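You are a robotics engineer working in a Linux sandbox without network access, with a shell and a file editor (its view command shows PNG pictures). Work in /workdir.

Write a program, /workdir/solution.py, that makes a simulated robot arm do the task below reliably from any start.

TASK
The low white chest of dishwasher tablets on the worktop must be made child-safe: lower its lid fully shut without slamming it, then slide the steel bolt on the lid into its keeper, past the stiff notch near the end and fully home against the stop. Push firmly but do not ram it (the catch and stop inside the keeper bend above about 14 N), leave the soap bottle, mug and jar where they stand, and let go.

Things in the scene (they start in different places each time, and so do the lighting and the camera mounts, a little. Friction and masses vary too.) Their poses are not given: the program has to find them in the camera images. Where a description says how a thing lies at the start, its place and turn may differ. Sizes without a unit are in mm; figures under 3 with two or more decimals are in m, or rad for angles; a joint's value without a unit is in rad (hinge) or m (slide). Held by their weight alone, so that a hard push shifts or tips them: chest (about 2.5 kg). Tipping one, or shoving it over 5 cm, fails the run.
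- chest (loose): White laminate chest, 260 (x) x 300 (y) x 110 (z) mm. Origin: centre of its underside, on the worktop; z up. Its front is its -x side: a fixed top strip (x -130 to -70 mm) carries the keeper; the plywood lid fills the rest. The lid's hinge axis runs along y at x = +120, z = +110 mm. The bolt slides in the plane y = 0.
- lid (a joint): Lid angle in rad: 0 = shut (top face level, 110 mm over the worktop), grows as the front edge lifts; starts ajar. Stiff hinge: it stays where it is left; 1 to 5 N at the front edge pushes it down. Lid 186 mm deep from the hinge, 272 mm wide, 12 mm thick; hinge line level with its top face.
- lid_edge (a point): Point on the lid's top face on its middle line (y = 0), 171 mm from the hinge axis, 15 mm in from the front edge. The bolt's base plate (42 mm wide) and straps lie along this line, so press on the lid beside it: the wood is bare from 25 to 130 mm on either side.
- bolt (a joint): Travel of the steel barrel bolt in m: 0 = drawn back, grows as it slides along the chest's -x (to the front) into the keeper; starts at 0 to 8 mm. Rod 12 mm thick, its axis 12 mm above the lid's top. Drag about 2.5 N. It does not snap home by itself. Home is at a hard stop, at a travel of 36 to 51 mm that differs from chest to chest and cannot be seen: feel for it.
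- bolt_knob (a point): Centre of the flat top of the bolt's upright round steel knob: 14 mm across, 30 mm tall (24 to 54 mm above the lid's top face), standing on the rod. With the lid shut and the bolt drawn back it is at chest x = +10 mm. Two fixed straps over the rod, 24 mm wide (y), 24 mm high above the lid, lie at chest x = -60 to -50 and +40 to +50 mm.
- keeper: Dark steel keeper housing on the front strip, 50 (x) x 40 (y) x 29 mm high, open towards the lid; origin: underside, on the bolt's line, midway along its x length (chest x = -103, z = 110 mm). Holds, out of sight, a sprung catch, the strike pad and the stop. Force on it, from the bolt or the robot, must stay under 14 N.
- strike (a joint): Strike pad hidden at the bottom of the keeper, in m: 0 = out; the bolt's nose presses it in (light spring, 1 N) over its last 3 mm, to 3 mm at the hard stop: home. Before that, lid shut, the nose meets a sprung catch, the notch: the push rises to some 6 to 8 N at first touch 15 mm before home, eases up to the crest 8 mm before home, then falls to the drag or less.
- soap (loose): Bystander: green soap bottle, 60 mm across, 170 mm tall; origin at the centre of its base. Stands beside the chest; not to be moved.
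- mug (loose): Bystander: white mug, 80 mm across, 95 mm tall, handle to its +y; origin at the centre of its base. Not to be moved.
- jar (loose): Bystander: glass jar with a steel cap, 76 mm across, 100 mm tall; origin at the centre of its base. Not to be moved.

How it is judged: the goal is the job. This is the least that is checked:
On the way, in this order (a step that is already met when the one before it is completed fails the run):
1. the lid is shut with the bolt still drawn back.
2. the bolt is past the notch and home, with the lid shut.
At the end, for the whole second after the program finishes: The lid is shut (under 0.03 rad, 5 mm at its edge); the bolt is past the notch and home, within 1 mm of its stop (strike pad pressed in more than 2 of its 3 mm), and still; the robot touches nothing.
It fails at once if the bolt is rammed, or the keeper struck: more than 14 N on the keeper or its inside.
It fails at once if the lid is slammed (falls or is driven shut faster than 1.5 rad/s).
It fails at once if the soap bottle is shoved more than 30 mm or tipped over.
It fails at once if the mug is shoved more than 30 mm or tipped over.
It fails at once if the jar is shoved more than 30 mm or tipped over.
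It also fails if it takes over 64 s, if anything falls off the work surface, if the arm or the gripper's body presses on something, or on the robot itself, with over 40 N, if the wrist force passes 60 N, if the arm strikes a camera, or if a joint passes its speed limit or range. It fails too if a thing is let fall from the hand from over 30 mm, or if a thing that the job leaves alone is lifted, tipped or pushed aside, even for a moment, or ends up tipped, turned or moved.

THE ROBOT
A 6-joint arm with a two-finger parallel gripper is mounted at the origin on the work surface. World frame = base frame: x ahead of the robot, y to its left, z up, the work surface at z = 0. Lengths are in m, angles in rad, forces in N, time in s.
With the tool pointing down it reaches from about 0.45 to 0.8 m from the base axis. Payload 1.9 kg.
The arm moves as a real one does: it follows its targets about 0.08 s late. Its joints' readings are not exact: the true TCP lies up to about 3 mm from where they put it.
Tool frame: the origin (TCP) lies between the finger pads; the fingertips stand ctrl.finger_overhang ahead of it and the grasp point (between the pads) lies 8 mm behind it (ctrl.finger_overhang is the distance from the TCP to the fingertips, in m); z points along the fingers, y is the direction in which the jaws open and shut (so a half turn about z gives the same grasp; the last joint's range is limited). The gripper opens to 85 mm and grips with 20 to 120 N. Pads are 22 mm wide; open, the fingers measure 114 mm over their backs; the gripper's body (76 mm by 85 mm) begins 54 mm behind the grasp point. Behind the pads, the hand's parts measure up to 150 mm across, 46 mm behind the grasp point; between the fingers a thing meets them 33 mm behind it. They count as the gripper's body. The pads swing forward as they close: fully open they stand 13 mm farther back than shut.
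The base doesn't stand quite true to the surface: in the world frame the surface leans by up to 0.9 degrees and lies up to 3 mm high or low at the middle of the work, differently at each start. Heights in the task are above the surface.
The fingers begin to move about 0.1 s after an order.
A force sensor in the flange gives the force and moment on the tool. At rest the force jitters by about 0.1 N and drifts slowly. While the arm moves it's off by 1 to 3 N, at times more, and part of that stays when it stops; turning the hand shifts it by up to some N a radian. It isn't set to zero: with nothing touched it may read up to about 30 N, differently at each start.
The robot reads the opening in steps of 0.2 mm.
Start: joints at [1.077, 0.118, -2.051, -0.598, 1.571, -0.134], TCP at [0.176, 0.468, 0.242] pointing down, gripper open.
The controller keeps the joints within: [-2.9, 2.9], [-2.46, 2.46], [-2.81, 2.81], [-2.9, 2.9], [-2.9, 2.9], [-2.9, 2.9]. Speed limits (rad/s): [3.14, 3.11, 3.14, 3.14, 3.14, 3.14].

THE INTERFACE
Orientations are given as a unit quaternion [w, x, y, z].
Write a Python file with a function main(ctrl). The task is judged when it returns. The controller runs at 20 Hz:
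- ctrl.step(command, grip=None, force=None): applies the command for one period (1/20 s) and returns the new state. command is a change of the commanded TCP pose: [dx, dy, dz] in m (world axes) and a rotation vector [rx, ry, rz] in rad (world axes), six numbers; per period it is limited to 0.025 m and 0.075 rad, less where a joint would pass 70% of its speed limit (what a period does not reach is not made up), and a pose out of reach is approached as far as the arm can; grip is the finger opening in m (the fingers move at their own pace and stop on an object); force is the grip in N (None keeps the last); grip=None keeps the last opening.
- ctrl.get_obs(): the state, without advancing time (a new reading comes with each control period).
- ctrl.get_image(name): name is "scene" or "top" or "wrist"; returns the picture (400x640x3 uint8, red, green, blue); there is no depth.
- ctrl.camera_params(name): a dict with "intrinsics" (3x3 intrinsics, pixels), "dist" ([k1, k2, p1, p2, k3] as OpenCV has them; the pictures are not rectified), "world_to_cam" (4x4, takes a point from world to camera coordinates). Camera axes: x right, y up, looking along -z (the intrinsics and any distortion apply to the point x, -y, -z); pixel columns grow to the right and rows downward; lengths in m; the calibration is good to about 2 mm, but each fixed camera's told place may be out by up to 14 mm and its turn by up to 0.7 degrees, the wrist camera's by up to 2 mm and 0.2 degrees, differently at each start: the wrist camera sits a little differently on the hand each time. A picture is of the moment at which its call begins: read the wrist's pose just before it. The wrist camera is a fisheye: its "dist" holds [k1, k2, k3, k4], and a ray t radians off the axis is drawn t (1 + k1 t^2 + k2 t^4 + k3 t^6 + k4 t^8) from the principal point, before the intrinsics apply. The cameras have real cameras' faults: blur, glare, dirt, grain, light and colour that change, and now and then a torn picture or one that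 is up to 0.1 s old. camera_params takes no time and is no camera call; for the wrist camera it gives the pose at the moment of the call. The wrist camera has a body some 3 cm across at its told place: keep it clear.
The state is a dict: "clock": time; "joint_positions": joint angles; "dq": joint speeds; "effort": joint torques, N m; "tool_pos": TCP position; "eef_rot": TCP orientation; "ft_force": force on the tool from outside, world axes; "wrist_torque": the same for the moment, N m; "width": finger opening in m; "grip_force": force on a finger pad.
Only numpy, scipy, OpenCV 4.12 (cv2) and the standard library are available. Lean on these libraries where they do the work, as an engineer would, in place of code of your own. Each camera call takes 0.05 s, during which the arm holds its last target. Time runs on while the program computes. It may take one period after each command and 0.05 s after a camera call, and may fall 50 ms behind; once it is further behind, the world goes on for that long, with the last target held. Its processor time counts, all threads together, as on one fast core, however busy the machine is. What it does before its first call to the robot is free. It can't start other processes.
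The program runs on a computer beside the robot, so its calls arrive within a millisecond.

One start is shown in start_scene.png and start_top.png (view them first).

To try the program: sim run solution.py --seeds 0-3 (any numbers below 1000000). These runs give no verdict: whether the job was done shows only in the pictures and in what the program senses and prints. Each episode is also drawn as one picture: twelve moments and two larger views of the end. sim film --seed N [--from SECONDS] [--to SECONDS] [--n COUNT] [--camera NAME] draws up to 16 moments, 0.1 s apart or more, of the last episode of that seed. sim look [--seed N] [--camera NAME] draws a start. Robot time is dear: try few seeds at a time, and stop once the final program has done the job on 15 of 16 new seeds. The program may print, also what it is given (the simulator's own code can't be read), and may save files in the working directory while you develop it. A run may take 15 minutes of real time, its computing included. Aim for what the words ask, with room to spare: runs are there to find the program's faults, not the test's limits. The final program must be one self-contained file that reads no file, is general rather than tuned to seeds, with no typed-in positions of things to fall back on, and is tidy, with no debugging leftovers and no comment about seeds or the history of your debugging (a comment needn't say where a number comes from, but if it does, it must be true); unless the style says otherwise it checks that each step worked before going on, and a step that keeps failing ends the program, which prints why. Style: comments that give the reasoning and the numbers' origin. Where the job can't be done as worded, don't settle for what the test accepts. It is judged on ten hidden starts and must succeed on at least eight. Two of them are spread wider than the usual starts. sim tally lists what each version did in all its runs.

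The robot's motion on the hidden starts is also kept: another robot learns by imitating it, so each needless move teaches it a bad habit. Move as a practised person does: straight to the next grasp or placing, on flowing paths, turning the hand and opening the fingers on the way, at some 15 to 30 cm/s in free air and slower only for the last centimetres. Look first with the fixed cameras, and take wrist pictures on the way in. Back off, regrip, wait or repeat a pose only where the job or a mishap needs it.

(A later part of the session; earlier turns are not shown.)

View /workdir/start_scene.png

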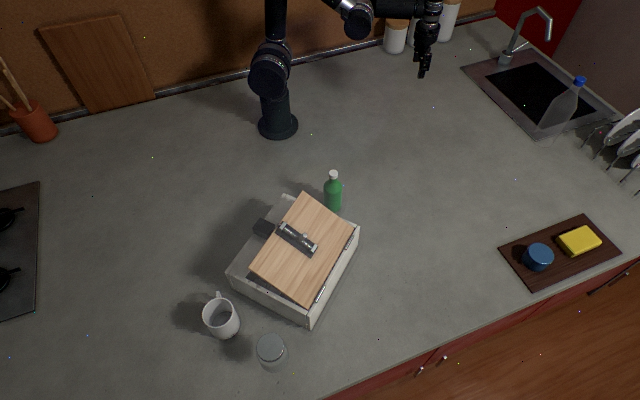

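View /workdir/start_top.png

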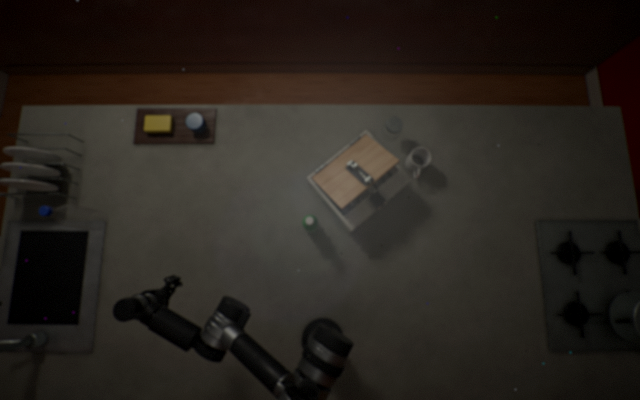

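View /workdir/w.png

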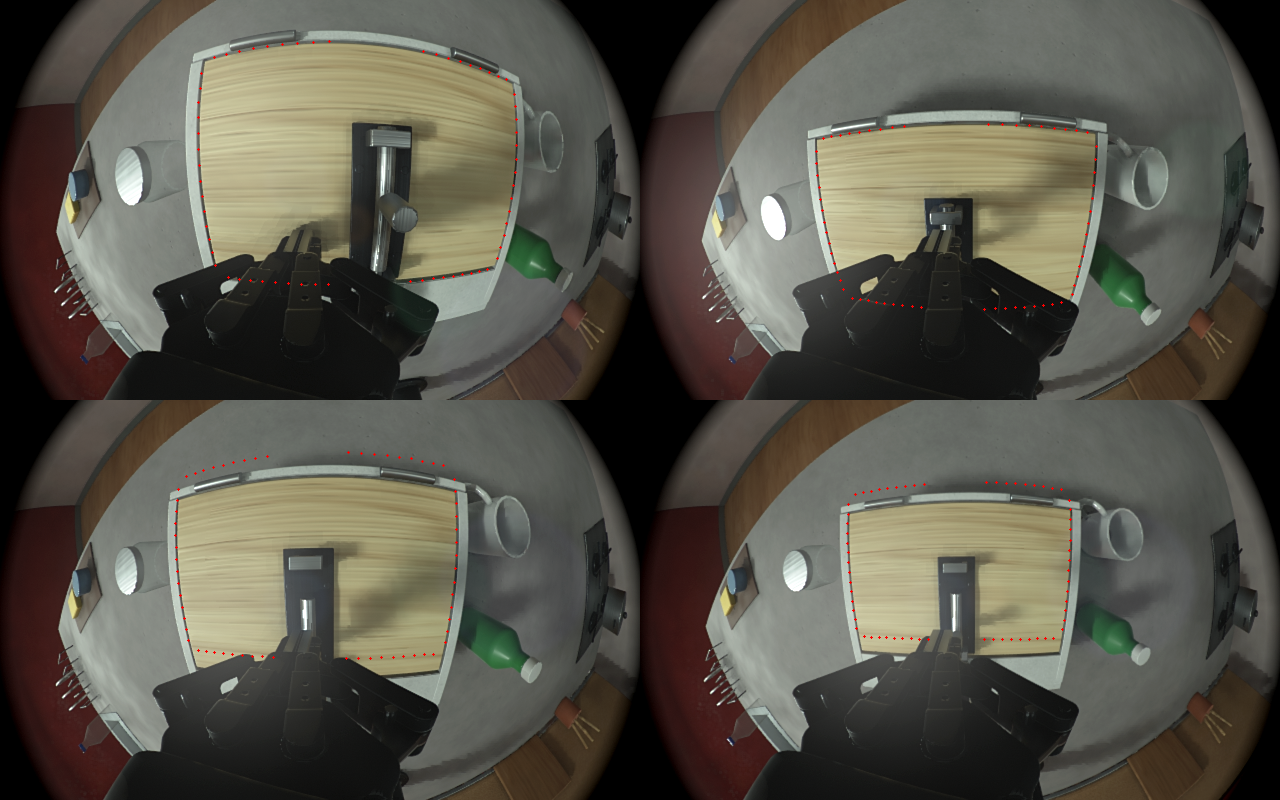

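```bash
cd /workdir; cat > solution.py <<'E'
"""Shut the lid of the tablet chest and slide its bolt home.

1. Find the plywood lid in the fixed cameras and fit the chest's pose to it.
2. Swing over to the lid, correcting the pose with wrist pictures on the way.
3. Straddle the bolt with the open fingers and press the lid down along its arc.
4. Pinch the knob, lean on it so that the chest cannot skid, and slide it by
   feel over the notch to the stop.
5. Let go and lift away.

Units are m, rad, N and s. Sizes are the task sheet's unless said otherwise.
Chest frame: x towards the hinge, y along it, z up from the worktop.
Lid frame: (distance from the hinge, y, height over the lid's top face).
"""
import cv2
import numpy as np
from scipy.optimize import least_squares
from scipy.spatial.transform import Rotation

cv2.setNumThreads(1)        # all threads' processor time counts against the clock

DT = 0.05
UP = np.array([0.0, 0.0, 1.0])

HINGE = np.array([0.120, 0.0, 0.110])
LID_DEPTH, LID_HALF_WIDTH, LID_THICKNESS = 0.186, 0.136, 0.012
KNOB_X = 0.006              # +10 mm, less half of the 0 to 8 mm starting travel
KNOB_WIDTH = 0.014
NOTCH_TO_HOME = 0.015
# Left to travel from a start at 0 to 8 mm to a home at 36 to 51 mm.
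SHORTEST_SLIDE, LONGEST_SLIDE = 0.028, 0.051

PAD_HALF_WIDTH = 0.011
PRESS_OPENING = 0.070       # each finger 10 mm inside the bare wood beside the bolt
PRESS_SETBACK = 0.008       # pads' swing at that opening (13 mm when fully open)
PRESS_RADIUS = 0.172        # near the lid's edge, which keeps the palm off the knob
KNOB_OPENING = 0.036        # 11 mm to spare on each side of the knob
PINCH_HEIGHT = 0.032        # fingertips 8 mm over the straps, 22 mm of knob held
PINCH_FORCE = 80.0
# Unloaded, a chest skidded at 6 N in a trial (friction about 0.3), which is no
# more than the notch takes. With this much on top it holds about 13 N.
LEAN_FORCE = 20.0


class Failure(Exception):
    """A step did not work, and it is not safe to go on."""


# ---------------------------------------------------------------- seeing

class Chest:
    """The chest's pose: x, y, z, yaw and the lid's angle."""

    def __init__(self, pose):
        self.pose = np.array(pose, float)
        self.angle = self.pose[4]
        c, s = np.cos(self.pose[3]), np.sin(self.pose[3])
        self.axes = np.array([[c, -s, 0], [s, c, 0], [0, 0, 1]])

    def body(self, points):
        """Chest frame to world."""
        return np.asarray(points) @ self.axes.T + self.pose[:3]

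    def lid(self, points, angle=None):
        """Lid frame to world."""
        angle = self.angle if angle is None else angle
        c, s = np.cos(angle), np.sin(angle)
        return self.body(np.asarray(points) @ [[-c, 0, s], [0, 1, 0], [s, 0, c]] + HINGE)

    def hand_turn(self):
        """Fingers down, jaws across the bolt, wrist camera over the lid."""
        return Rotation.from_matrix(self.axes @ np.diag([1, -1, -1]))


class View:
    """One picture with its calibration, reduced to how wood-coloured it is."""

    def __init__(self, ctrl, name):
        self.on_wrist = name == "wrist"
        self.lens = cv2.fisheye if self.on_wrist else cv2
        obs, params = ctrl.get_obs(), ctrl.camera_params(name)
        rgb = cv2.GaussianBlur(ctrl.get_image(name), (0, 0), 0.8).astype(np.float32)
        # Worktop, laminate and steel are all grey and the lid is orange; the
        # ratio cancels shading, and the 20 quiets the grain in dark parts.
        self.wood = (rgb[..., 0] - rgb[..., 2]) / (rgb[..., 0] + rgb[..., 2] + 20)
        self.K, self.dist = params["intrinsics"], params["dist"]
        to_camera = np.diag([1, -1, -1, 1]) @ params["world_to_cam"]    # OpenCV's axes
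        self.R, self.t = to_camera[:3, :3], to_camera[:3, 3]
        self.eye = -self.R.T @ self.t
        self.tcp = obs["tool_pos"]
        self.hand = Rotation.from_quat(obs["eef_rot"], scalar_first=True).as_matrix()

    def project(self, points):
        cam = np.asarray(points) @ self.R.T + self.t
        cam[:, 2] = np.maximum(cam[:, 2], 1e-3)
        zero = np.zeros(3)
        return self.lens.projectPoints(cam[None], zero, zero, self.K, self.dist)[0].reshape(-1, 2)

    def on_level(self, pixels, z):
        """Where the rays through these pixels meet the level plane at height z."""
        flat = self.lens.undistortPoints(pixels.astype(float)[:, None], self.K, self.dist)
        rays = np.c_[flat[:, 0], np.ones(len(flat))] @ self.R
        return self.eye + rays * (z - self.eye[2]) / rays[:, 2:]

    def wood_at(self, pixels):
        where = pixels.reshape(len(pixels), -1, 2).astype(np.float32)
        values = cv2.remap(self.wood, where, None, cv2.INTER_LINEAR, borderMode=cv2.BORDER_REPLICATE)
        return values.reshape(pixels.shape[:-1])

    def behind_hand(self, points):
        """Which points' sight lines cross the hand: a sheet 150 mm wide in the jaws' plane."""
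        if not self.on_wrist:
            return np.zeros(len(points), bool)
        eye, rays = (self.eye - self.tcp) @ self.hand, (points - self.eye) @ self.hand
        crossing = eye + rays * (PAD_HALF_WIDTH - eye[0]) / np.minimum(rays[:, :1], -1e-6)
        return (np.abs(crossing[:, 1]) < 0.085) & (crossing[:, 2] < 0.012)


def lid_grid(distances, ys):
    return np.array([(d, y, 0.0) for d in distances for y in ys])


CORNERS = lid_grid([0, LID_DEPTH], [-LID_HALF_WIDTH, LID_HALF_WIDTH])[[0, 1, 3, 2]]
BARE_WOOD = lid_grid(np.linspace(0.015, 0.17, 6), [-0.12, -0.08, -0.045, 0.045, 0.08, 0.12])
NOT_WOOD = np.vstack([lid_grid([-0.02, 0.206], np.linspace(-0.12, 0.12, 8)),    # round the lid
                      lid_grid(np.linspace(0.01, 0.18, 6), [-0.16, 0.16]),
                      lid_grid(np.linspace(0.125, 0.17, 4), [-0.008, 0.008])])  # the bolt


def likeness(view, chest):
    """Share of probe points that are wood, or are not, as this pose says."""
    bare, other = (view.wood_at(view.project(chest.lid(p))) for p in (BARE_WOOD, NOT_WOOD))
    if np.median(bare) < np.median(other) + 0.03:
        return 0.0
    cut = (np.median(bare) + np.median(other)) / 2
    return (np.mean(bare > cut) + np.mean(other < cut)) / 2


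def poses_for_patch(view, contour):
    """Chest poses that would explain one wood-coloured patch as the lid."""
    hull = cv2.convexHull(contour).astype(np.float32)
    if cv2.contourArea(contour) < 800 or len(hull) < 4:
        return
    quad = cv2.approxPolyN(hull, 4).reshape(-1, 2)
    flat = view.on_level(quad, 0.15)[:, :2]     # about the height of an ajar lid's middle
    middle = flat.mean(0)
    area = cv2.contourArea(flat.astype(np.float32), True)
    # The lid has 0.05 m^2, more or less as it tilts, and must be within reach.
    if not (0.02 < abs(area) < 0.08 and 0.3 < np.linalg.norm(middle) < 0.9):
        return
    if area < 0:
        quad, flat = quad[::-1], flat[::-1]
    for k in range(4):
        pixels, corners = np.roll(quad, k, 0), np.roll(flat, k, 0)
        back = corners[:2].mean(0) - corners[2:].mean(0)
        if back @ middle < 0:                   # the front faces the robot's side
            continue

        def misfit(v):
            chest = Chest([v[0], v[1], 0, v[2], v[3]])
            # One view says little about the lid's angle: pull it gently to "ajar".
            return np.r_[(view.project(chest.lid(CORNERS)) - pixels).ravel(), (v[3] - 0.5) / 0.1]

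        v = least_squares(misfit, [*middle, np.arctan2(back[1], back[0]), 0.5],
                          method="lm", xtol=1e-3, ftol=1e-3).x
        yield Chest([v[0], v[1], 0, v[2], v[3]])


def find_lid(view):
    """Rough chest pose from one fixed camera, or None."""
    worktop = [(r * np.cos(a), r * np.sin(a), 0)
               for r in np.linspace(0.35, 0.75, 9) for a in np.linspace(-0.8, 0.8, 17)]
    # Measuring against the grey worktop takes out the light's colour.
    wood = cv2.GaussianBlur(view.wood, (0, 0), 1.2) - np.median(view.wood_at(view.project(worktop)))
    best, best_score = None, 0.85
    for level in (0.12, 0.07, 0.18, 0.04):      # glare pales the wood, so try several
        mask = cv2.morphologyEx((wood > level).astype(np.uint8), cv2.MORPH_OPEN, np.ones((5, 5)))
        for contour in cv2.findContours(mask, cv2.RETR_LIST, cv2.CHAIN_APPROX_SIMPLE)[0]:
            for chest in poses_for_patch(view, contour):
                score = likeness(view, chest)
                if score > best_score:
                    best, best_score = chest, score
        if best_score > 0.95:
            break
    return best


def outline(view, chest):
    """Lid-frame points on the wood's outline in this view, and their outward directions."""
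    along = np.linspace(0.012, 0.174, 14)
    across = np.outer([-1, 1], np.linspace(0.035, 0.125, 9)).ravel()    # skips the bolt
    points, outward = [], []
    for side, out in ((lid_grid([0], across), (-1, 0, 0)),
                      (lid_grid([LID_DEPTH], across), (1, 0, 0)),
                      (lid_grid(along, [-LID_HALF_WIDTH]), (0, -1, 0)),
                      (lid_grid(along, [LID_HALF_WIDTH]), (0, 1, 0))):
        start = chest.lid(side[0])
        if (view.eye - start) @ (chest.lid(side[0] + out) - start) > 0:
            # This sawn edge faces the camera, and is wood too where it clears the rim.
            side[:, 2] = -np.clip(side[:, 0] * np.tan(chest.angle), 0, LID_THICKNESS)
        points.append(side)
        outward.append(np.tile(out, (len(side), 1)))
    points, outward = np.vstack(points), np.vstack(outward)
    seen = ~view.behind_hand(chest.lid(points))
    return points[seen], outward[seen]


def find_edges(view, chest, shift, reach):
    """Search `reach` pixels to both sides of the outline for where the wood ends.

    Returns the lid points, the pixels found, the edge normals and which are usable.
    """
    points, outward = outline(view, chest)
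    pixels = view.project(chest.lid(points))
    tangent = view.project(chest.lid(points + 1e-3 * np.cross(outward, UP))) - pixels
    tangent /= np.linalg.norm(tangent, axis=1, keepdims=True) + 1e-9
    normal = tangent[:, ::-1] * (1, -1)
    out = view.project(chest.lid(points + 1e-3 * outward)) - pixels
    normal *= np.sign(np.sum(normal * out, axis=1, keepdims=True))

    offsets = np.arange(-reach - 3, reach + 3.1, 0.5)
    lines = (pixels + shift)[:, None] + normal[:, None] * offsets[:, None]
    profile = np.mean([view.wood_at(lines + k * tangent[:, None]) for k in (-1.5, 0, 1.5)], axis=0)
    # Capping at the lid's own colour keeps its grain from passing for an edge.
    profile = np.minimum(profile, np.median(view.wood_at(view.project(chest.lid(BARE_WOOD)) + shift)))
    drop = cv2.filter2D(profile, -1, np.r_[np.ones(6), 0, -np.ones(6)][None] / 6)[:, 6:-6]
    peak, strength = drop.argmax(1), drop.max(1)
    found = lines[np.arange(len(lines)), peak + 6]
    usable = ((strength > max(0.02, 0.35 * np.percentile(strength, 75)))
              & (peak > 0) & (peak < drop.shape[1] - 1)
              & (found > 4).all(1) & (found < np.array(view.wood.shape[::-1]) - 5).all(1))
    return points, found, normal, usable


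def fit_edges(views, guess, spread, reaches, slack=0.0):
    """Fit the pose to the lid's outline; returns it and the share of edge points that agree.

    `spread` is how far each of the guess's five numbers may be out, and `slack`
    how many pixels each picture may be shifted by an error in its camera's place.
    """
    def unpack(v):
        return Chest(guess.pose + v[:5] * spread), slack * v[5:].reshape(-1, 2)

    def misses(v):
        chest, shifts = unpack(v)
        return np.concatenate([
            np.sum((view.project(chest.lid(points)) + shift - found) * normal, axis=1)[usable]
            for view, shift, (points, found, normal, usable) in zip(views, shifts, edges)])

    def cost(v):
        # Cauchy loss on the edges, so that stray ones count little; plain on the prior.
        miss = misses(v) / max(1.0, reach / 5)
        return np.r_[0.7 * np.sign(miss) * np.sqrt(np.log1p(miss ** 2)), v]

    v = np.zeros(5 + 2 * len(views))
    for reach in reaches:
        chest, shifts = unpack(v)
        edges = [find_edges(view, chest, shift, reach) for view, shift in zip(views, shifts)]
        v = least_squares(cost, v, method="lm", xtol=1e-2, ftol=1e-2, max_nfev=60).x
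    return unpack(v)[0], np.sum(np.abs(misses(v)) < 1.5) / sum(len(e[0]) for e in edges)


def locate_chest(ctrl):
    """Chest pose from the fixed cameras: good to 2 cm or so, as their mounts are."""
    for _ in range(4):
        views = [View(ctrl, name) for name in ("scene", "top")]
        sightings = [(view, chest) for view in views if (chest := find_lid(view))]
        # Both cameras together if they agree; else either one alone.
        for group in [sightings] + [[one] for one in sightings]:
            if group:
                chest, share = fit_edges([view for view, _ in group], group[0][1],
                                         (0.03, 0.03, 0.002, 0.1, 0.2), (12, 6, 3), slack=4.0)
                if share > 0.75:
                    return chest
    raise Failure("the lid was not found in the fixed cameras")


def wrist_fix(ctrl, guess, spread, reaches):
    """Chest pose from one wrist picture, or None if the picture does not fit."""
    chest, share = fit_edges([View(ctrl, "wrist")], guess, spread, reaches)
    return chest if share > 0.7 else None


# ---------------------------------------------------------------- moving

class Arm:
    """Keeps the commanded pose, so that moves can be given as absolute targets."""

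    def __init__(self, ctrl):
        self.ctrl = ctrl
        self.obs = ctrl.get_obs()
        self.pos = np.array(self.obs["tool_pos"])
        self.turn = Rotation.from_quat(self.obs["eef_rot"], scalar_first=True)
        self.forces = [self.obs["ft_force"]]

    def step(self, pos, turn=None, grip=None):
        move = pos - self.pos
        spin = np.zeros(3) if turn is None else (turn * self.turn.inv()).as_rotvec()
        # Stay inside the limits per period, or the command would be cut short unnoticed.
        move *= 0.024 / max(np.linalg.norm(move), 0.024)
        spin *= 0.072 / max(np.linalg.norm(spin), 0.072)
        self.obs = self.ctrl.step(np.r_[move, spin], grip=grip, force=PINCH_FORCE)
        self.pos = self.pos + move
        self.turn = Rotation.from_rotvec(spin) * self.turn
        self.forces.append(self.obs["ft_force"])

    def recent_force(self, periods):
        """The sensor's offset drifts and moves with the hand, so each contact gets a fresh zero."""
        return np.median(self.forces[-periods:], axis=0)

    def glide(self, controls, seconds, turn=None, grip=None):
        """Follow a Bezier curve from here, starting and ending at rest."""
        controls = [self.pos, *controls]
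        for u in ease(np.linspace(0, 1, round(seconds / DT) + 1)[1:]):
            self.step(bezier(controls, u), turn, grip)


def ease(u):
    u = np.clip(u, 0, 1)
    return u * u * (3 - 2 * u)


def bezier(controls, u):
    u = np.asarray(u)[..., None]
    while len(controls) > 1:
        controls = [a + (b - a) * u for a, b in zip(controls, controls[1:])]
    return controls[0]


def press_point(ctrl, chest, angle):
    """TCP position that rests the fingertips' near edge on the lid at this angle."""
    overhang = ctrl.finger_overhang - PRESS_SETBACK
    return chest.lid([PRESS_RADIUS, 0, 0], angle) + chest.axes @ [PAD_HALF_WIDTH, 0, overhang]


def swing_path(start, end, u):
    """Points at `u` on a curve that arrives from straight above.

    It is drawn in radius, bearing and height, because a straight line would cut
    inside the 0.45 m that the arm needs. It stays well over the 170 mm bottle,
    and over the bolt's straps until the fingers are on either side of them.
    """
    a, b = (np.array([np.hypot(p[0], p[1]), np.arctan2(p[1], p[0]), p[2]]) for p in (start, end))
    radius, bearing, z = bezier([a, (a + b) / 2 + 0.05 * UP, b + 0.15 * UP, b], u).T
    return np.stack([radius * np.cos(bearing), radius * np.sin(bearing), z], axis=-1)


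CRUISE_SPEED, ACCELERATION = 0.28, 0.7
LID_SPEED = 0.09            # 0.52 rad/s at the fingers: a third of a slam


def swing_to_lid(arm, chest):
    """Bring the fingertips down to the lid, still moving; returns the corrected pose."""
    ctrl, start, start_turn = arm.ctrl, arm.pos, arm.turn
    grid = np.linspace(0, 1, 120)
    looks = [0.20, 0.14, 0.09]      # path left at each wrist picture
    fixes, best, misfires = [], chest, 0
    u = speed = 0.0
    periods = 1.0
    while u < 1:
        # Slide over to the newest estimate, so that corrections do not jerk the hand.
        chest = Chest(chest.pose + 0.25 * (best.pose - chest.pose))
        end = press_point(ctrl, chest, chest.angle)
        hops = np.linalg.norm(np.diff(swing_path(start, end, grid), axis=0), axis=1)
        length = np.r_[0, np.cumsum(hops)]
        done = np.interp(u, grid, length)
        left = length[-1] - done
        look = bool(looks) and left < looks[0]
        speed = min(speed + ACCELERATION * DT, CRUISE_SPEED, LID_SPEED + 1.3 * left)
        # A picture holds the target for a period: make that up, half before and half after.
        u = np.interp(done + speed * DT * (periods + 0.5 * look), length, grid)
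        periods = 1.0 + 0.5 * look
        spin = (chest.hand_turn() * start_turn.inv()).as_rotvec()
        turn = Rotation.from_rotvec(spin * ease(done / (length[-1] - 0.05))) * start_turn
        arm.step(swing_path(start, end, u), turn, PRESS_OPENING)

        while look:
            fix = wrist_fix(ctrl, best, (0.02, 0.02, 0.003, 0.05, 0.1), (28, 12, 5, 3))
            if fix:
                # A stale picture misplaces the chest along the path: the median drops it.
                fixes.append(fix.pose)
                best = Chest(np.median(fixes, axis=0))
            looks = looks[1:]
            # Without a single fix the fingers could land on the bolt: wait up here for one.
            look = not looks and not fixes
            if look:
                speed, periods, misfires = 0.0, 1.0, misfires + 1
                if misfires > 6:
                    raise Failure("the wrist camera cannot make out the lid")
    return best


def press_lid_shut(arm, chest):
    """Follow the lid's arc down until it is felt to seat; returns the shut chest's pose."""
    ctrl = arm.ctrl
    zero = arm.recent_force(8)
    angle = chest.angle
    offset = arm.pos - press_point(ctrl, chest, angle)
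    # The hinge takes up to 5.5 N here. Seated, the force climbs some 25 N a mm
    # (measured), so the last 4 mm, which the pictures cannot vouch for, are crept.
    seated = 0
    while seated < 2:
        gap = angle * PRESS_RADIUS
        if gap < -0.010:
            raise Failure("the lid was not felt to seat")
        load = (arm.obs["ft_force"] - zero)[2]
        seated = seated + 1 if load > 9 else 0
        if not seated:
            angle -= np.clip(5 * (gap - 0.004), 0.007, LID_SPEED) * DT / PRESS_RADIUS
        offset *= 0.7
        arm.step(press_point(ctrl, chest, angle) + offset, chest.hand_turn())

    rise = arm.obs["tool_pos"][2] - press_point(ctrl, chest, 0.0)[2]
    if rise > 0.008:
        raise Failure(f"the lid stopped {rise * 1000:.0f} mm short of shut")
    # The touch gives the height; a picture from the resting hand gives the rest.
    chest = Chest([*chest.pose[:2], chest.pose[2] + rise, chest.pose[3], 0.0])
    for _ in range(3):
        fix = wrist_fix(ctrl, chest, (0.01, 0.01, 0.003, 0.03, 0.03), (16, 6, 3))
        if fix and abs(fix.angle) < 0.04:
            return Chest([*fix.pose[:2], chest.pose[2], fix.pose[3], 0.0])
    raise Failure("the wrist camera does not show a shut lid")


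def pinch_knob(arm, chest):
    """Hop from the lid to the knob and grip it; returns the force sensor's zero."""
    grasp = chest.body([KNOB_X, 0, HINGE[2] + PINCH_HEIGHT + arm.ctrl.finger_overhang])
    # Rise first: the palm has to pass over the knob and the closing pads swing down.
    corner = np.r_[arm.pos[:2], grasp[2]]
    controls = [arm.pos, corner, corner, grasp]
    for u in ease(np.linspace(0, 1, 15)[1:]):
        arm.step(bezier(controls, u), chest.hand_turn(), KNOB_OPENING if u > 0.2 else None)

    # Close gently, giving way sideways, so that the pad that lands first does not shove the chest.
    for opening in (0.028, 0.024, 0.022, 0.020):
        arm.step(arm.pos, grip=opening)
    zero = arm.recent_force(3)
    across = chest.axes[:, 1]
    for opening in np.maximum(0.018 - 0.002 * np.arange(24), 0):
        side = (arm.obs["ft_force"] - zero) @ across
        arm.step(arm.pos + across * np.clip(6e-5 * side, -5e-4, 5e-4), grip=opening)
        if arm.obs["grip_force"] > 0.5 * PINCH_FORCE:
            break
    if abs(arm.obs["width"] - KNOB_WIDTH) > 0.004:
        raise Failure(f"the knob is not in the jaws (opening {arm.obs['width'] * 1000:.1f} mm)")
    return zero


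def slide_bolt_home(arm, chest, zero):
    """Slide the held knob over the notch to the stop.

    The push is judged by its excess over the bolt's own drag: that is what the
    keeper feels, and it is free of the sensor's offset. The notch adds 3.5 to
    5.5 N and the strike pad 1 N; the stop adds some 12 N a mm (measured).
    """
    start = arm.obs["tool_pos"]
    drags, drag = [], 2.5
    notch, crested = None, False
    speed = 0.0
    stalled = 0
    for _ in range(round(20 / DT)):
        moved = (arm.obs["tool_pos"] - start) @ chest.axes
        travel = -moved[0]
        push, side, lean = (arm.obs["ft_force"] - zero) @ chest.axes
        free_run = travel < SHORTEST_SLIDE - NOTCH_TO_HOME - 0.001
        if free_run and travel > 0.003:
            drags.append(push)
            drag = np.median(drags)
        excess = push - drag

        if notch is None:
            if not free_run and excess > 1.5:
                notch = travel
        elif travel < notch + 0.002 and excess < 0.5:
            notch = None                # only a blip: the catch resists for 7 mm
        elif travel > notch + 0.005 and excess < 0.8:
            crested = True

        to_home = np.inf if notch is None else notch + NOTCH_TO_HOME - travel
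        if crested and excess > 5:
            if to_home > 0.004:
                raise Failure(f"the bolt jammed {to_home * 1000:.0f} mm short of home")
            return
        stalled = stalled + 1 if excess > 7.5 else 0
        if stalled > 10:
            raise Failure(f"the bolt will not pass {travel * 1000:.0f} mm without ramming")
        if to_home < -0.008 or travel > LONGEST_SLIDE + 0.008:
            raise Failure("no stop was felt: the chest or the grip is slipping")

        # Brisk where there is nothing to hit, wary up to the notch, and creeping
        # on to the stop; anywhere, the hand halts before the excess reaches 8.5 N.
        limit = 0.020 if travel < 0.009 else np.clip(4 * (to_home - 0.002), 0.003, 0.012)
        speed = min(speed + 0.1 * DT, limit * np.clip(1 - excess / 8.5, -0.3, 1))
        # Meanwhile lean on the knob and yield sideways, with gains low enough for the arm's lag.
        sink = np.clip(1.5e-5 * (LEAN_FORCE - lean), -3e-4, 3e-4)
        if moved[2] < -0.005:
            sink = min(sink, 0.0)       # keeps the fingertips off the straps
        arm.step(arm.pos + chest.axes @ [-speed * DT, np.clip(2e-5 * side, -2e-4, 2e-4), -sink])
    raise Failure("the bolt did not get home in time")


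def let_go(arm):
    """Open before moving, so that the bolt stays where it is, then lift clear."""
    for _ in range(12):
        if arm.obs["width"] > KNOB_WIDTH + 0.008:
            break
        arm.step(arm.pos, grip=KNOB_OPENING)
    else:
        raise Failure("the fingers did not open")
    arm.glide([arm.pos + 0.07 * UP], 0.6)
    for _ in range(2):                  # the arm trails its target by 0.08 s
        arm.step(arm.pos)


def main(ctrl):
    arm = Arm(ctrl)
    try:
        chest = locate_chest(ctrl)
        try:
            chest = swing_to_lid(arm, chest)
            chest = press_lid_shut(arm, chest)
            zero = pinch_knob(arm, chest)
            slide_bolt_home(arm, chest, zero)
        finally:
            let_go(arm)
    except Failure as why:
        print(f"Stopped: {why}.")
    else:
        print("The lid is shut and the bolt is home.")
E
cat > wrap.py <<'E'

import pickle, os, time
_main=main
class _P:
    def __init__(s,c): s.c=c; s.log=[]; s.pics=[]; s.finger_overhang=c.finger_overhang; s.tag=''; s.cmd=np.array(c.get_obs()['tool_pos']); s.res={}
    def get_obs(s): return s.c.get_obs()
    def camera_params(s,n): s.p=s.c.camera_params(n); s.o=s.c.get_obs(); return s.p
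    def get_image(s,n):
        im=s.c.get_image(n); s.pics.append((s.tag,n,s.p,s.o,im)); return im
    def step(s,c,grip=None,force=None):
        o=s.c.step(c,grip=grip,force=force); s.cmd=s.cmd+c[:3]; s.log.append((s.tag,s.cmd,o)); return o
def main(ctrl):
    P=_P(ctrl); g=globals()
    def wrapf(n):
        f=g[n]
        def w(*a):
            P.tag=n; r=f(*a); P.res[n]=r.pose if isinstance(r,Chest) else r; return r
        g[n]=w
    for n in('locate_chest','swing_to_lid','press_lid_shut','pinch_knob','slide_bolt_home','let_go'): wrapf(n)
    fe=fit_edges; fits=[]
    def fw(v,*a,**k):
        t=time.process_time(); r=fe(v,*a,**k); fits.append((P.tag,len(v),r[0].pose,r[1],time.process_time()-t)); return r
    g['fit_edges']=fw
    _main(P)
    P.tag='end'
    for _ in range(2): View(P,'wrist')
    k=len(os.listdir('runs')); print('run',k)
    pickle.dump(dict(log=P.log,pics=P.pics,res=P.res,fits=fits),open('runs/r%d.pkl'%k,'wb'))
E
mkdir -p runs; cat solution.py wrap.py > dbg.py; sim run dbg.py --seeds 2
cat > show.py <<'E'
from solution import *
import pickle,sys
np.set_printoptions(suppress=True,linewidth=200)
d=pickle.load(open(f'runs/r{sys.argv[1]}.pkl','rb'))
for f in d['fits']: print(f[0],f[1],f[2].round(4),round(f[3],2),round(f[4],3))
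R=d['res'];c=Chest(R.get('press_lid_shut',R.get('swing_to_lid')));print(c.pose)
L=d['log'];f0=R.get('pinch_knob',L[-1][2]['ft_force'])
for t,p,o in L:
  if any(t.startswith(a) for a in sys.argv[2:]):print(t[:5],round(o['clock'],2),((o['tool_pos']-c.pose[:3])@c.axes*1e3).round(1),((o['tool_pos']-p)@c.axes*1e3).round(1),((o['ft_force']-f0)@c.axes).round(1),round(o['width']*1e3,1),round(o['grip_force']))
E
python3 show.py 0 press pinch slide let
```

```text
seed 2: ran (13.45 s)
  peaks (forces smoothed over 0.04 s; joint_speed as a share of its limit): {'wrist_N': 20.44, 'joint_speed': 0.2}
  printed:
    The lid is shut and the bolt is home.
    run 0
seed 2 drawn, picture: /workdir/pics/film_15_2.png
1 run
locate_chest 2 [ 0.5716 -0.0548 -0.0008 -0.3723  0.5788] 1.0 0.024
swing_to_lid 1 [ 0.5783 -0.0676 -0.002  -0.3915  0.5806] 1.0 0.015
swing_to_lid 1 [ 0.5783 -0.0679 -0.0027 -0.391   0.574 ] 0.98 0.008
swing_to_lid 1 [ 0.5788 -0.0671 -0.0038 -0.3904  0.5859] 1.0 0.011
press_lid_shut 1 [ 0.5782 -0.0639 -0.0029 -0.3913  0.0039] 1.0 0.007
[ 0.57820591 -0.06387987 -0.00191637 -0.39130375  0.        ]
press 3.3 [-11.1  -3.  210.6] [2.7 0.4 7.8] [ 1.2 -0.3  0.3] 70.0 0
press 3.35 [-12.   -3.1 206.6] [4.1 0.3 7.7] [2.  0.8 5.5] 70.0 3
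press 3.4 [-13.4  -3.3 203.4] [4.9 0.1 8.4] [0.6 2.  3.9] 70.0 1
press 3.45 [-15.3  -3.6 200.1] [ 5.  -0.2  9. ] [0.6 2.9 3. ] 70.0 1
press 3.5 [-17.4  -4.  196.4] [ 5.  -0.5  9.4] [1.6 2.2 3.2] 70.0 1
press 3.55 [-19.4  -4.3 192.5] [ 4.9 -0.9  9.6] [1.1 3.  3.2] 70.0 1
press 3.6 [-21.3  -4.6 188.5] [ 4.8 -1.2  9.7] [0.9 2.5 3.6] 70.0 1
press 3.65 [-23.   -4.9 184.3] [ 4.7 -1.5  9.7] [0.4 2.  2.6] 70.0 1
press 3.7 [-24.7  -5.2 180.1] [ 4.6 -1.8  9.7] [0.2 1.8 3.5] 70.0 1
press 3.75 [-26.3  -5.4 175.8] [ 4.5 -2.   9.7] [-0.9  2.4  3.9] 70.0 1
press 3.8 [-27.7  -5.7 171.6] [ 4.4 -2.3  9.7] [0.  2.4 4. ] 70.0 1
press 3.85 [-29.1  -5.9 167.2] [ 4.3 -2.4  9.7] [-0.2  2.3  4.2] 70.0 1
press 3.9 [-30.4  -5.9 162.9] [ 4.1 -2.5  9.7] [-0.5  2.   3.5] 70.0 1
press 3.95 [-31.6  -5.9 158.5] [ 3.9 -2.5  9.6] [-0.3  1.8  3.2] 70.0 1
press 4.0 [-32.7  -5.9 154. ] [ 3.7 -2.5  9.6] [-0.3  2.4  3. ] 70.0 1
press 4.05 [-33.7  -5.9 149.6] [ 3.5 -2.5  9.6] [0.7 1.4 2.7] 70.0 1
press 4.1 [-34.6  -5.9 145.1] [ 3.3 -2.5  9.6] [-0.4  1.4  2.6] 70.0 1
press 4.15 [-35.3  -5.9 140.6] [ 3.1 -2.5  9.5] [-1.7  1.   2.5] 70.0 1
press 4.2 [-36.   -5.9 136.1] [ 2.9 -2.5  8.7] [-2.2  2.2  3.2] 70.0 1
press 4.25 [-36.5  -5.9 131.8] [ 2.5 -2.5  7.2] [0.2 2.1 2.1] 70.0 1
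press 4.3 [-37.   -5.8 128.1] [ 2.1 -2.3  5.6] [1.8 0.6 1.8] 70.0 1
press 4.35 [-37.4  -5.6 125.2] [ 1.9 -2.2  4.3] [ 2.5 -0.7  1.7] 70.0 1
press 4.4 [-37.7  -5.3 123.1] [ 1.6 -1.9  3.4] [ 2.7 -0.8  2.1] 70.0 1
press 4.45 [-38.   -5.  121.6] [ 1.3 -1.6  2.7] [ 1.8 -0.5  2.2] 70.0 1
press 4.5 [-38.3  -4.6 120.5] [ 1.1 -1.2  2.2] [ 1.  -0.5  2.2] 70.0 1
press 4.55 [-38.6  -4.3 119.6] [ 0.8 -0.9  1.9] [ 1.6 -1.3  2.6] 70.0 1
press 4.6 [-38.7  -4.  119. ] [ 0.7 -0.5  1.7] [ 1.7 -1.3  2.5] 70.0 1
press 4.65 [-38.9  -3.7 118.6] [ 0.5 -0.3  1.6] [ 2.1 -1.7  2.2] 70.0 1
press 4.7 [-39.   -3.5 118.2] [ 0.4 -0.1  1.5] [ 1.9 -1.9  2.5] 70.0 1
press 4.75 [-39.1  -3.3 117.8] [0.4 0.1 1.5] [ 1.8 -1.5  2.1] 70.0 1
press 4.8 [-39.2  -3.2 117.4] [0.3 0.2 1.4] [ 2.2 -1.4  2. ] 70.0 1
press 4.85 [-39.2  -3.2 117. ] [0.2 0.3 1.4] [ 2.4 -1.2  1.9] 70.0 1
press 4.9 [-39.3  -3.1 116.6] [0.2 0.3 1.3] [ 2.2 -1.4  2. ] 70.0 1
press 4.95 [-39.3  -3.1 116.2] [0.2 0.3 1.3] [ 1.9 -1.1  2. ] 70.0 1
press 5.0 [-39.3  -3.1 115.8] [0.1 0.3 1.2] [ 2.  -0.8  1.6] 70.0 1
press 5.05 [-39.3  -3.1 115.4] [0.1 0.4 1.2] [ 1.9 -1.1  2. ] 70.0 1
press 5.1 [-39.4  -3.1 115. ] [0.1 0.4 1.2] [ 2.7 -1.2  1.6] 70.0 1
press 5.15 [-39.4  -3.1 114.7] [0.1 0.4 1.2] [ 2.3 -1.5  2. ] 70.0 1
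press 5.2 [-39.4  -3.1 114.3] [0.1 0.4 1.2] [ 2.3 -0.8  1.8] 70.0 1
press 5.25 [-39.4  -3.1 114. ] [0.1 0.4 1.2] [ 2.2 -1.1  2.3] 70.0 1
press 5.3 [-39.4  -3.1 113.6] [0.1 0.4 1.1] [ 2.1 -0.7  2. ] 70.0 1
press 5.35 [-39.4  -3.1 113.2] [0.1 0.4 1.1] [ 1.9 -0.8  2.6] 70.0 1
press 5.4 [-39.3  -3.  113.1] [0.2 0.4 1.3] [-4.  -2.1  9.5] 70.0 4
press 5.45 [-39.2  -3.  113. ] [0.3 0.4 1.2] [-7.2 -2.7 13.8] 70.0 7
press 5.5 [-39.2  -3.  113. ] [0.3 0.4 1.2] [-7.8 -2.9 13.9] 70.0 7
pinch 5.6 [-39.2  -3.  113. ] [ 0.3  0.4 -0.5] [-7.5 -2.6 13.6] 70.0 7
pinch 5.65 [-39.3  -3.  113.1] [ 0.2  0.4 -5.2] [-4.4 -1.9  8. ] 70.0 4
pinch 5.7 [-40.6  -3.2 113.5] [ -1.2   0.2 -11.2] [1.4 0.1 0.2] 70.0 0
pinch 5.75 [-42.7  -3.5 115.8] [ -3.6  -0.1 -16. ] [ 0.2 -0.4 -1.7] 70.0 0
pinch 5.8 [-43.3  -3.6 121.4] [ -4.9  -0.2 -17. ] [ 0.1 -0.1 -1.1] 70.0 0
pinch 5.85 [-42.3  -3.4 128.8] [ -5.6  -0.1 -15. ] [ 0.2 -0.4 -0.2] 70.0 0
pinch 5.9 [-40.4  -3.  136.1] [ -6.6  -0.  -11.7] [-0.5  0.1  0.4] 64.2 0
pinch 5.95 [-37.7  -2.6 142. ] [-8.4  0.1 -8.5] [-0.1  0.2 -0.2] 57.0 0
pinch 6.0 [-34.   -1.9 146. ] [-10.7   0.3  -6. ] [-0.   0.2  0.1] 49.5 0
pinch 6.05 [-29.   -1.  149.3] [-12.9   0.6  -3.3] [-1.6 -0.1  0.8] 41.9 0
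pinch 6.1 [-22.4   0.1 151.7] [-14.1   1.2  -1.2] [-0.5  0.1 -0.1] 36.3 0
pinch 6.15 [-15.    1.4 152.7] [-13.9   1.9  -0.3] [0.  1.  0.1] 36.1 0
pinch 6.2 [ -7.8   2.7 152.7] [-11.8   2.8  -0.3] [ 1.5  0.9 -0.1] 36.1 0
pinch 6.25 [ -1.6   3.5 152.4] [-7.6  3.5 -0.6] [ 1.7 -0.3 -0.3] 36.1 0
pinch 6.3 [  2.3   3.9 151.9] [-3.7  3.9 -1.1] [ 2.6 -0.1 -0.4] 36.1 0
pinch 6.35 [  3.8   3.7 151.6] [-2.2  3.7 -1.4] [ 0.8  0.3 -0.2] 36.1 0
pinch 6.4 [  3.9   3.2 151.5] [-2.1  3.2 -1.5] [ 0.1 -0.2  0. ] 30.1 0
pinch 6.45 [  3.9   2.7 151.3] [-2.1  2.7 -1.7] [-0.1  0.   0.2] 24.4 0
pinch 6.5 [  3.9   2.1 151.1] [-2.1  2.1 -1.9] [-0.3 -0.6 -0.8] 22.1 0
pinch 6.55 [  4.1   1.5 151.2] [-1.9  1.6 -1.8] [ 0.3 -0.2 -0.4] 20.2 0
pinch 6.6 [  4.4   0.6 151.2] [-1.6  0.7 -1.8] [-1.3 -1.4 -0.6] 18.0 1
pinch 6.65 [  4.7  -0.1 151.3] [-1.3 -0.  -1.7] [-2.4 -2.6 -0.8] 16.1 2
pinch 6.7 [  4.9  -0.7 151.4] [-1.1 -0.4 -1.6] [-0.9 -2.  -1.7] 14.2 1
pinch 6.75 [  5.   -0.8 151.5] [-1.  -0.4 -1.5] [-1.6 -1.2 -1.5] 12.6 31
pinch 6.8 [  5.2  -0.8 151.6] [-0.8 -0.3 -1.4] [-1.3 -1.6 -1.8] 11.4 68
slide 6.85 [  5.2  -0.8 151.6] [-0.5 -0.3 -1.1] [-1.5 -2.  -1.8] 11.1 78
slide 6.9 [  5.2  -0.8 151.7] [-0.  -0.3 -0.7] [-1.6 -1.8 -2.8] 11.1 78
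slide 6.95 [  5.2  -0.8 151.8] [ 0.7 -0.2 -0.3] [-1.7 -1.8 -7.3] 11.1 78
slide 7.0 [  5.   -0.8 151.8] [ 1.5 -0.2  0. ] [ 3.6 -1.9 -8.5] 11.1 78
slide 7.05 [  4.5  -0.8 151.8] [ 1.8 -0.1  0.3] [ 3.3 -2.1 -8.2] 11.1 78
slide 7.1 [  3.6  -0.8 151.8] [ 1.9 -0.1  0.6] [ 2.8 -1.9 -7.5] 11.1 78
slide 7.15 [  2.7  -0.9 151.8] [ 2.  -0.1  0.9] [ 3.2 -0.5 -6.1] 11.1 78
slide 7.2 [  1.8  -0.9 151.7] [ 2.  -0.1  1.1] [ 2.4 -0.6 -5.3] 11.1 78
slide 7.25 [  1.   -0.9 151.7] [ 2.1 -0.1  1.4] [ 2.2 -0.  -4.7] 11.1 78
slide 7.3 [  0.2  -1.  151.7] [ 2.3 -0.2  1.7] [ 3.1  1.1 -3.2] 11.1 78
slide 7.35 [ -0.7  -1.  151.6] [ 2.4 -0.2  1.9] [ 2.4  2.7 -2.2] 11.1 79
slide 7.4 [ -1.5  -1.  151.6] [ 2.6 -0.3  2.2] [ 2.9  3.7 -0.3] 11.1 79
slide 7.45 [ -2.2  -1.1 151.6] [ 2.8 -0.4  2.5] [3.1 4.4 1. ] 11.1 79
slide 7.5 [ -3.   -1.1 151.5] [ 3.  -0.6  2.7] [2.8 5.4 3.1] 11.1 79
slide 7.55 [ -3.7  -1.1 151.5] [ 3.3 -0.7  2.9] [3.  4.4 4.5] 11.1 79
slide 7.6 [ -4.5  -1.1 151.5] [ 3.5 -0.7  3.1] [3.2 4.  5.6] 11.1 79
slide 7.65 [ -5.3  -1.1 151.4] [ 3.2 -0.8  3.3] [2.9 2.9 6.1] 11.1 80
slide 7.7 [ -5.9  -1.1 151.4] [ 3.2 -0.9  3.5] [3.3 2.9 6.4] 11.1 80
slide 7.75 [ -6.4  -1.  151.4] [ 3.3 -0.9  3.7] [3.3 2.5 7. ] 11.1 80
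slide 7.8 [ -6.9  -1.  151.4] [ 3.4 -1.   3.9] [2.9 2.3 8. ] 11.1 80
slide 7.85 [ -7.3  -1.  151.4] [ 3.6 -1.   4. ] [2.9 2.  8.8] 11.1 80
slide 7.9 [ -7.7  -1.  151.3] [ 3.8 -1.   4.2] [2.8 1.2 9.3] 11.1 80
slide 7.95 [ -8.2  -1.  151.3] [ 3.9 -1.   4.3] [ 3.2  1.  10.6] 11.1 80
slide 8.0 [ -8.6  -1.  151.3] [ 4.  -1.1  4.5] [ 3.8  1.  11.2] 11.1 80
slide 8.05 [ -9.1  -1.  151.3] [ 4.1 -1.1  4.6] [ 3.5  1.4 11.8] 11.1 80
slide 8.1 [ -9.6  -1.  151.3] [ 4.2 -1.1  4.7] [ 3.6  0.9 12.9] 11.1 80
slide 8.15 [-10.1  -1.  151.3] [ 4.2 -1.1  4.8] [ 3.5  0.8 12.8] 11.1 80
slide 8.2 [-10.5  -1.  151.3] [ 4.3 -1.1  4.9] [ 3.4  0.8 13. ] 11.1 80
slide 8.25 [-11.   -1.  151.3] [ 4.4 -1.2  5. ] [ 2.7  0.6 13.3] 11.1 80
slide 8.3 [-11.5  -1.  151.3] [ 4.5 -1.2  5.1] [ 2.9  0.7 13.5] 11.1 80
slide 8.35 [-12.   -1.  151.2] [ 4.6 -1.2  5.2] [ 3.3  0.3 14.1] 11.1 80
slide 8.4 [-12.5  -1.  151.2] [ 4.7 -1.2  5.2] [ 3.4  0.3 14.2] 11.1 80
slide 8.45 [-13.1  -1.  151.2] [ 4.7 -1.2  5.3] [ 4.2  0.1 14.3] 11.1 80
slide 8.5 [-13.6  -1.  151.2] [ 4.7 -1.2  5.4] [ 4.1 -0.2 14.6] 11.1 80
slide 8.55 [-14.1  -1.  151.2] [ 4.8 -1.2  5.5] [ 3.5 -0.4 14.7] 11.1 80
slide 8.6 [-14.5  -1.  151.2] [ 4.9 -1.2  5.5] [ 3.7 -0.5 15.1] 11.1 80
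slide 8.65 [-15.   -1.  151.2] [ 4.9 -1.2  5.6] [ 3.8 -0.6 15.7] 11.1 80
slide 8.7 [-15.5  -1.  151.2] [ 5.  -1.2  5.7] [ 3.4 -0.6 15.9] 11.1 80
slide 8.75 [-16.   -1.  151.2] [ 5.1 -1.2  5.7] [ 3.6 -0.5 15.6] 11.1 81
slide 8.8 [-16.5  -1.  151.2] [ 5.1 -1.2  5.8] [ 4.1 -0.7 16.3] 11.1 81
slide 8.85 [-17.   -1.1 151.2] [ 5.1 -1.2  5.8] [ 4.3 -0.2 16.6] 11.1 81
slide 8.9 [-17.4  -1.1 151.2] [ 5.2 -1.2  5.9] [ 6.1  0.3 15.3] 11.1 81
slide 8.95 [-17.9  -1.1 151.2] [ 5.1 -1.2  6. ] [ 5.9  0.4 15.1] 11.1 80
slide 9.0 [-18.3  -1.1 151.2] [ 5.1 -1.2  6.1] [ 5.8  0.2 15.9] 11.1 81
slide 9.05 [-18.6  -1.1 151.2] [ 5.2 -1.2  6.1] [ 5.8 -0.3 16.2] 11.1 81
slide 9.1 [-19.   -1.1 151.2] [ 5.2 -1.2  6.2] [ 5.4  0.2 16.7] 11.1 81
slide 9.15 [-19.3  -1.1 151.2] [ 5.3 -1.2  6.2] [ 5.7 -0.7 16.6] 11.1 81
slide 9.2 [-19.7  -1.1 151.2] [ 5.3 -1.2  6.2] [ 5.1 -0.6 16.8] 11.1 81
slide 9.25 [-20.1  -1.1 151.2] [ 5.4 -1.2  6.3] [ 5.5 -0.5 16.9] 11.1 81
slide 9.3 [-20.5  -1.1 151.2] [ 5.4 -1.2  6.3] [ 5.1 -0.8 17.2] 11.1 81
slide 9.35 [-20.9  -1.1 151.2] [ 5.5 -1.2  6.4] [ 5.1 -0.2 18. ] 11.1 81
slide 9.4 [-21.3  -1.1 151.2] [ 5.5 -1.2  6.4] [ 4.5 -0.4 18.2] 11.1 81
slide 9.45 [-21.7  -1.1 151.1] [ 5.6 -1.2  6.4] [ 4.4 -0.8 18.4] 11.1 81
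slide 9.5 [-22.2  -1.1 151.1] [ 5.6 -1.2  6.4] [ 4.5 -0.8 18.5] 11.1 81
slide 9.55 [-22.6  -1.1 151.1] [ 5.6 -1.1  6.4] [ 3.9 -1.  19. ] 11.1 81
slide 9.6 [-23.1  -1.1 151.1] [ 5.7 -1.1  6.5] [ 4. -1. 19.] 11.1 81
slide 9.65 [-23.7  -1.1 151.1] [ 5.7 -1.1  6.5] [ 4.1 -0.7 19.8] 11.1 81
slide 9.7 [-24.2  -1.1 151.1] [ 5.7 -1.1  6.5] [ 3.7 -0.5 19.7] 11.1 81
slide 9.75 [-24.7  -1.1 151.1] [ 5.7 -1.1  6.5] [ 3.5 -0.5 20.1] 11.1 81
slide 9.8 [-25.3  -1.1 151.1] [ 5.7 -1.1  6.5] [ 3.2 -0.6 19.7] 11.1 81
slide 9.85 [-25.8  -1.1 151.1] [ 5.7 -1.1  6.5] [ 3.  -0.6 19.6] 11.1 81
slide 9.9 [-26.4  -1.1 151.1] [ 5.8 -1.1  6.5] [ 2.9 -0.8 19.2] 11.1 81
slide 9.95 [-27.   -1.2 151.1] [ 5.8 -1.1  6.5] [ 2.6 -0.5 19.4] 11.1 81
slide 10.0 [-27.6  -1.2 151.1] [ 5.8 -1.1  6.5] [ 2.6 -0.9 20.2] 11.1 81
slide 10.05 [-28.2  -1.2 151.1] [ 5.7 -1.   6.5] [ 2.7 -0.6 20.6] 11.1 81
slide 10.1 [-28.7  -1.2 151.1] [ 5.7 -1.   6.5] [ 3.7 -0.4 18.8] 11.1 81
slide 10.15 [-29.2  -1.2 151.1] [ 5.5 -1.   6.5] [ 4.1 -0.4 18.7] 11.1 81
slide 10.2 [-29.6  -1.2 151.1] [ 5.3 -1.   6.5] [ 4.4 -0.4 19. ] 11.1 81
slide 10.25 [-29.9  -1.2 151.1] [ 5.2 -1.   6.6] [ 4.7 -0.7 18.6] 11.1 81
slide 10.3 [-30.   -1.2 151.1] [ 5.1 -1.   6.6] [ 4.8 -0.3 18.7] 11.1 81
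slide 10.35 [-30.1  -1.2 151.1] [ 5.1 -1.   6.6] [ 4.4 -0.2 18.8] 11.1 81
slide 10.4 [-30.2  -1.2 151.1] [ 5.2 -1.   6.6] [ 4.4 -0.2 19. ] 11.1 81
slide 10.45 [-30.3  -1.2 151.1] [ 5.2 -1.   6.6] [ 4.6 -0.1 19. ] 11.1 81
slide 10.5 [-30.4  -1.2 151.1] [ 5.2 -1.   6.6] [ 4.5 -0.3 19.1] 11.1 81
slide 10.55 [-30.6  -1.2 151.1] [ 5.2 -1.   6.7] [ 4.5 -0.1 19.2] 11.1 81
slide 10.6 [-30.7  -1.2 151.1] [ 5.2 -1.   6.7] [ 4.4 -0.5 19.4] 11.1 81
slide 10.65 [-30.8  -1.2 151.1] [ 5.2 -1.   6.7] [ 4.8 -0.1 19.4] 11.1 81
slide 10.7 [-30.9  -1.2 151.1] [ 5.3 -1.   6.7] [ 5.1  0.5 19.4] 11.1 81
slide 10.75 [-31.   -1.2 151.1] [ 5.3 -1.   6.7] [ 5.   0.1 19.1] 11.1 81
slide 10.8 [-31.1  -1.2 151.1] [ 5.3 -1.   6.7] [ 4.8 -0.1 19.9] 11.1 81
slide 10.85 [-31.2  -1.2 151.1] [ 5.3 -1.   6.7] [ 5.  -0.5 19.6] 11.1 81
slide 10.9 [-31.3  -1.2 151.1] [ 5.3 -1.   6.7] [ 5.1 -0.3 19.7] 11.1 81
slide 10.95 [-31.4  -1.2 151.1] [ 5.3 -1.   6.7] [ 5.7 -0.4 19.3] 11.1 81
slide 11.0 [-31.5  -1.2 151.2] [ 5.3 -1.   6.8] [ 6.5 -0.1 18.6] 11.1 81
slide 11.05 [-31.6  -1.2 151.2] [ 5.3 -1.   6.8] [ 7.3  0.  18.2] 11.1 81
slide 11.1 [-31.6  -1.2 151.2] [ 5.4 -1.   6.8] [ 7.7  0.3 18. ] 11.1 81
slide 11.15 [-31.6  -1.2 151.2] [ 5.4 -1.   6.9] [ 8.2  0.2 17.4] 11.1 81
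let_g 11.2 [-31.7  -1.2 151.2] [ 5.4 -1.   6.9] [ 8.4  0.6 18.1] 11.1 81
let_g 11.25 [-31.7  -1.2 151.2] [ 5.4 -1.   6.9] [ 8.3  0.5 17.6] 11.1 81
let_g 11.3 [-32.4  -1.3 150.3] [ 4.6 -1.1  6. ] [ 1.8  0.5 -0.8] 17.1 0
let_g 11.35 [-33.9  -1.4 149. ] [ 3.1 -1.2  4.7] [ 0.5 -0.3 -0.6] 24.4 0
let_g 11.4 [-35.1  -1.4 148. ] [ 2.  -1.2  2.3] [0.4 0.1 0.4] 31.8 0
let_g 11.45 [-36.1  -1.2 147.2] [ 1.  -1.  -2.4] [ 0.6 -0.3 -0. ] 35.9 0
let_g 11.5 [-38.   -1.2 146.7] [-1.  -1.  -8.6] [ 0.8 -0.4 -1.4] 36.1 0
let_g 11.55 [-39.7  -1.2 148.9] [ -2.6  -1.  -13.6] [ 0.1  0.1 -1.3] 36.1 0
let_g 11.6 [-40.   -1.1 154.6] [ -3.   -0.9 -16. ] [-0.   0.1 -1.2] 36.1 0
let_g 11.65 [-39.7  -0.9 162.6] [ -2.6  -0.7 -16.7] [ 0.9 -0.6 -0.9] 36.1 0
let_g 11.7 [-39.2  -0.8 171.6] [ -2.2  -0.5 -16.3] [ 0.4  0.  -0.3] 36.1 0
let_g 11.75 [-38.9  -0.7 180.9] [ -1.8  -0.5 -15.2] [1.2 0.6 0.5] 36.1 0
let_g 11.8 [-38.6  -0.6 189.9] [ -1.5  -0.4 -13.5] [-0.2  0.4  0.9] 36.1 0
let_g 11.85 [-38.3  -0.5 198.1] [ -1.3  -0.3 -11. ] [ 1.2 -0.3  0.6] 36.1 0
let_g 11.9 [-38.1  -0.5 205.1] [-1.  -0.3 -7.8] [ 0.5 -0.1  1.2] 36.1 0
let_g 11.95 [-37.8  -0.4 210.5] [-0.8 -0.2 -3.9] [0.9 0.4 1.7] 36.1 0
let_g 12.0 [-37.6  -0.3 213.7] [-0.5 -0.1 -0.6] [ 1.2 -0.1  0.9] 36.1 0
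let_g 12.05 [-37.5  -0.2 214.7] [-0.4 -0.   0.4] [1.4 0.1 0.2] 36.1 0
```

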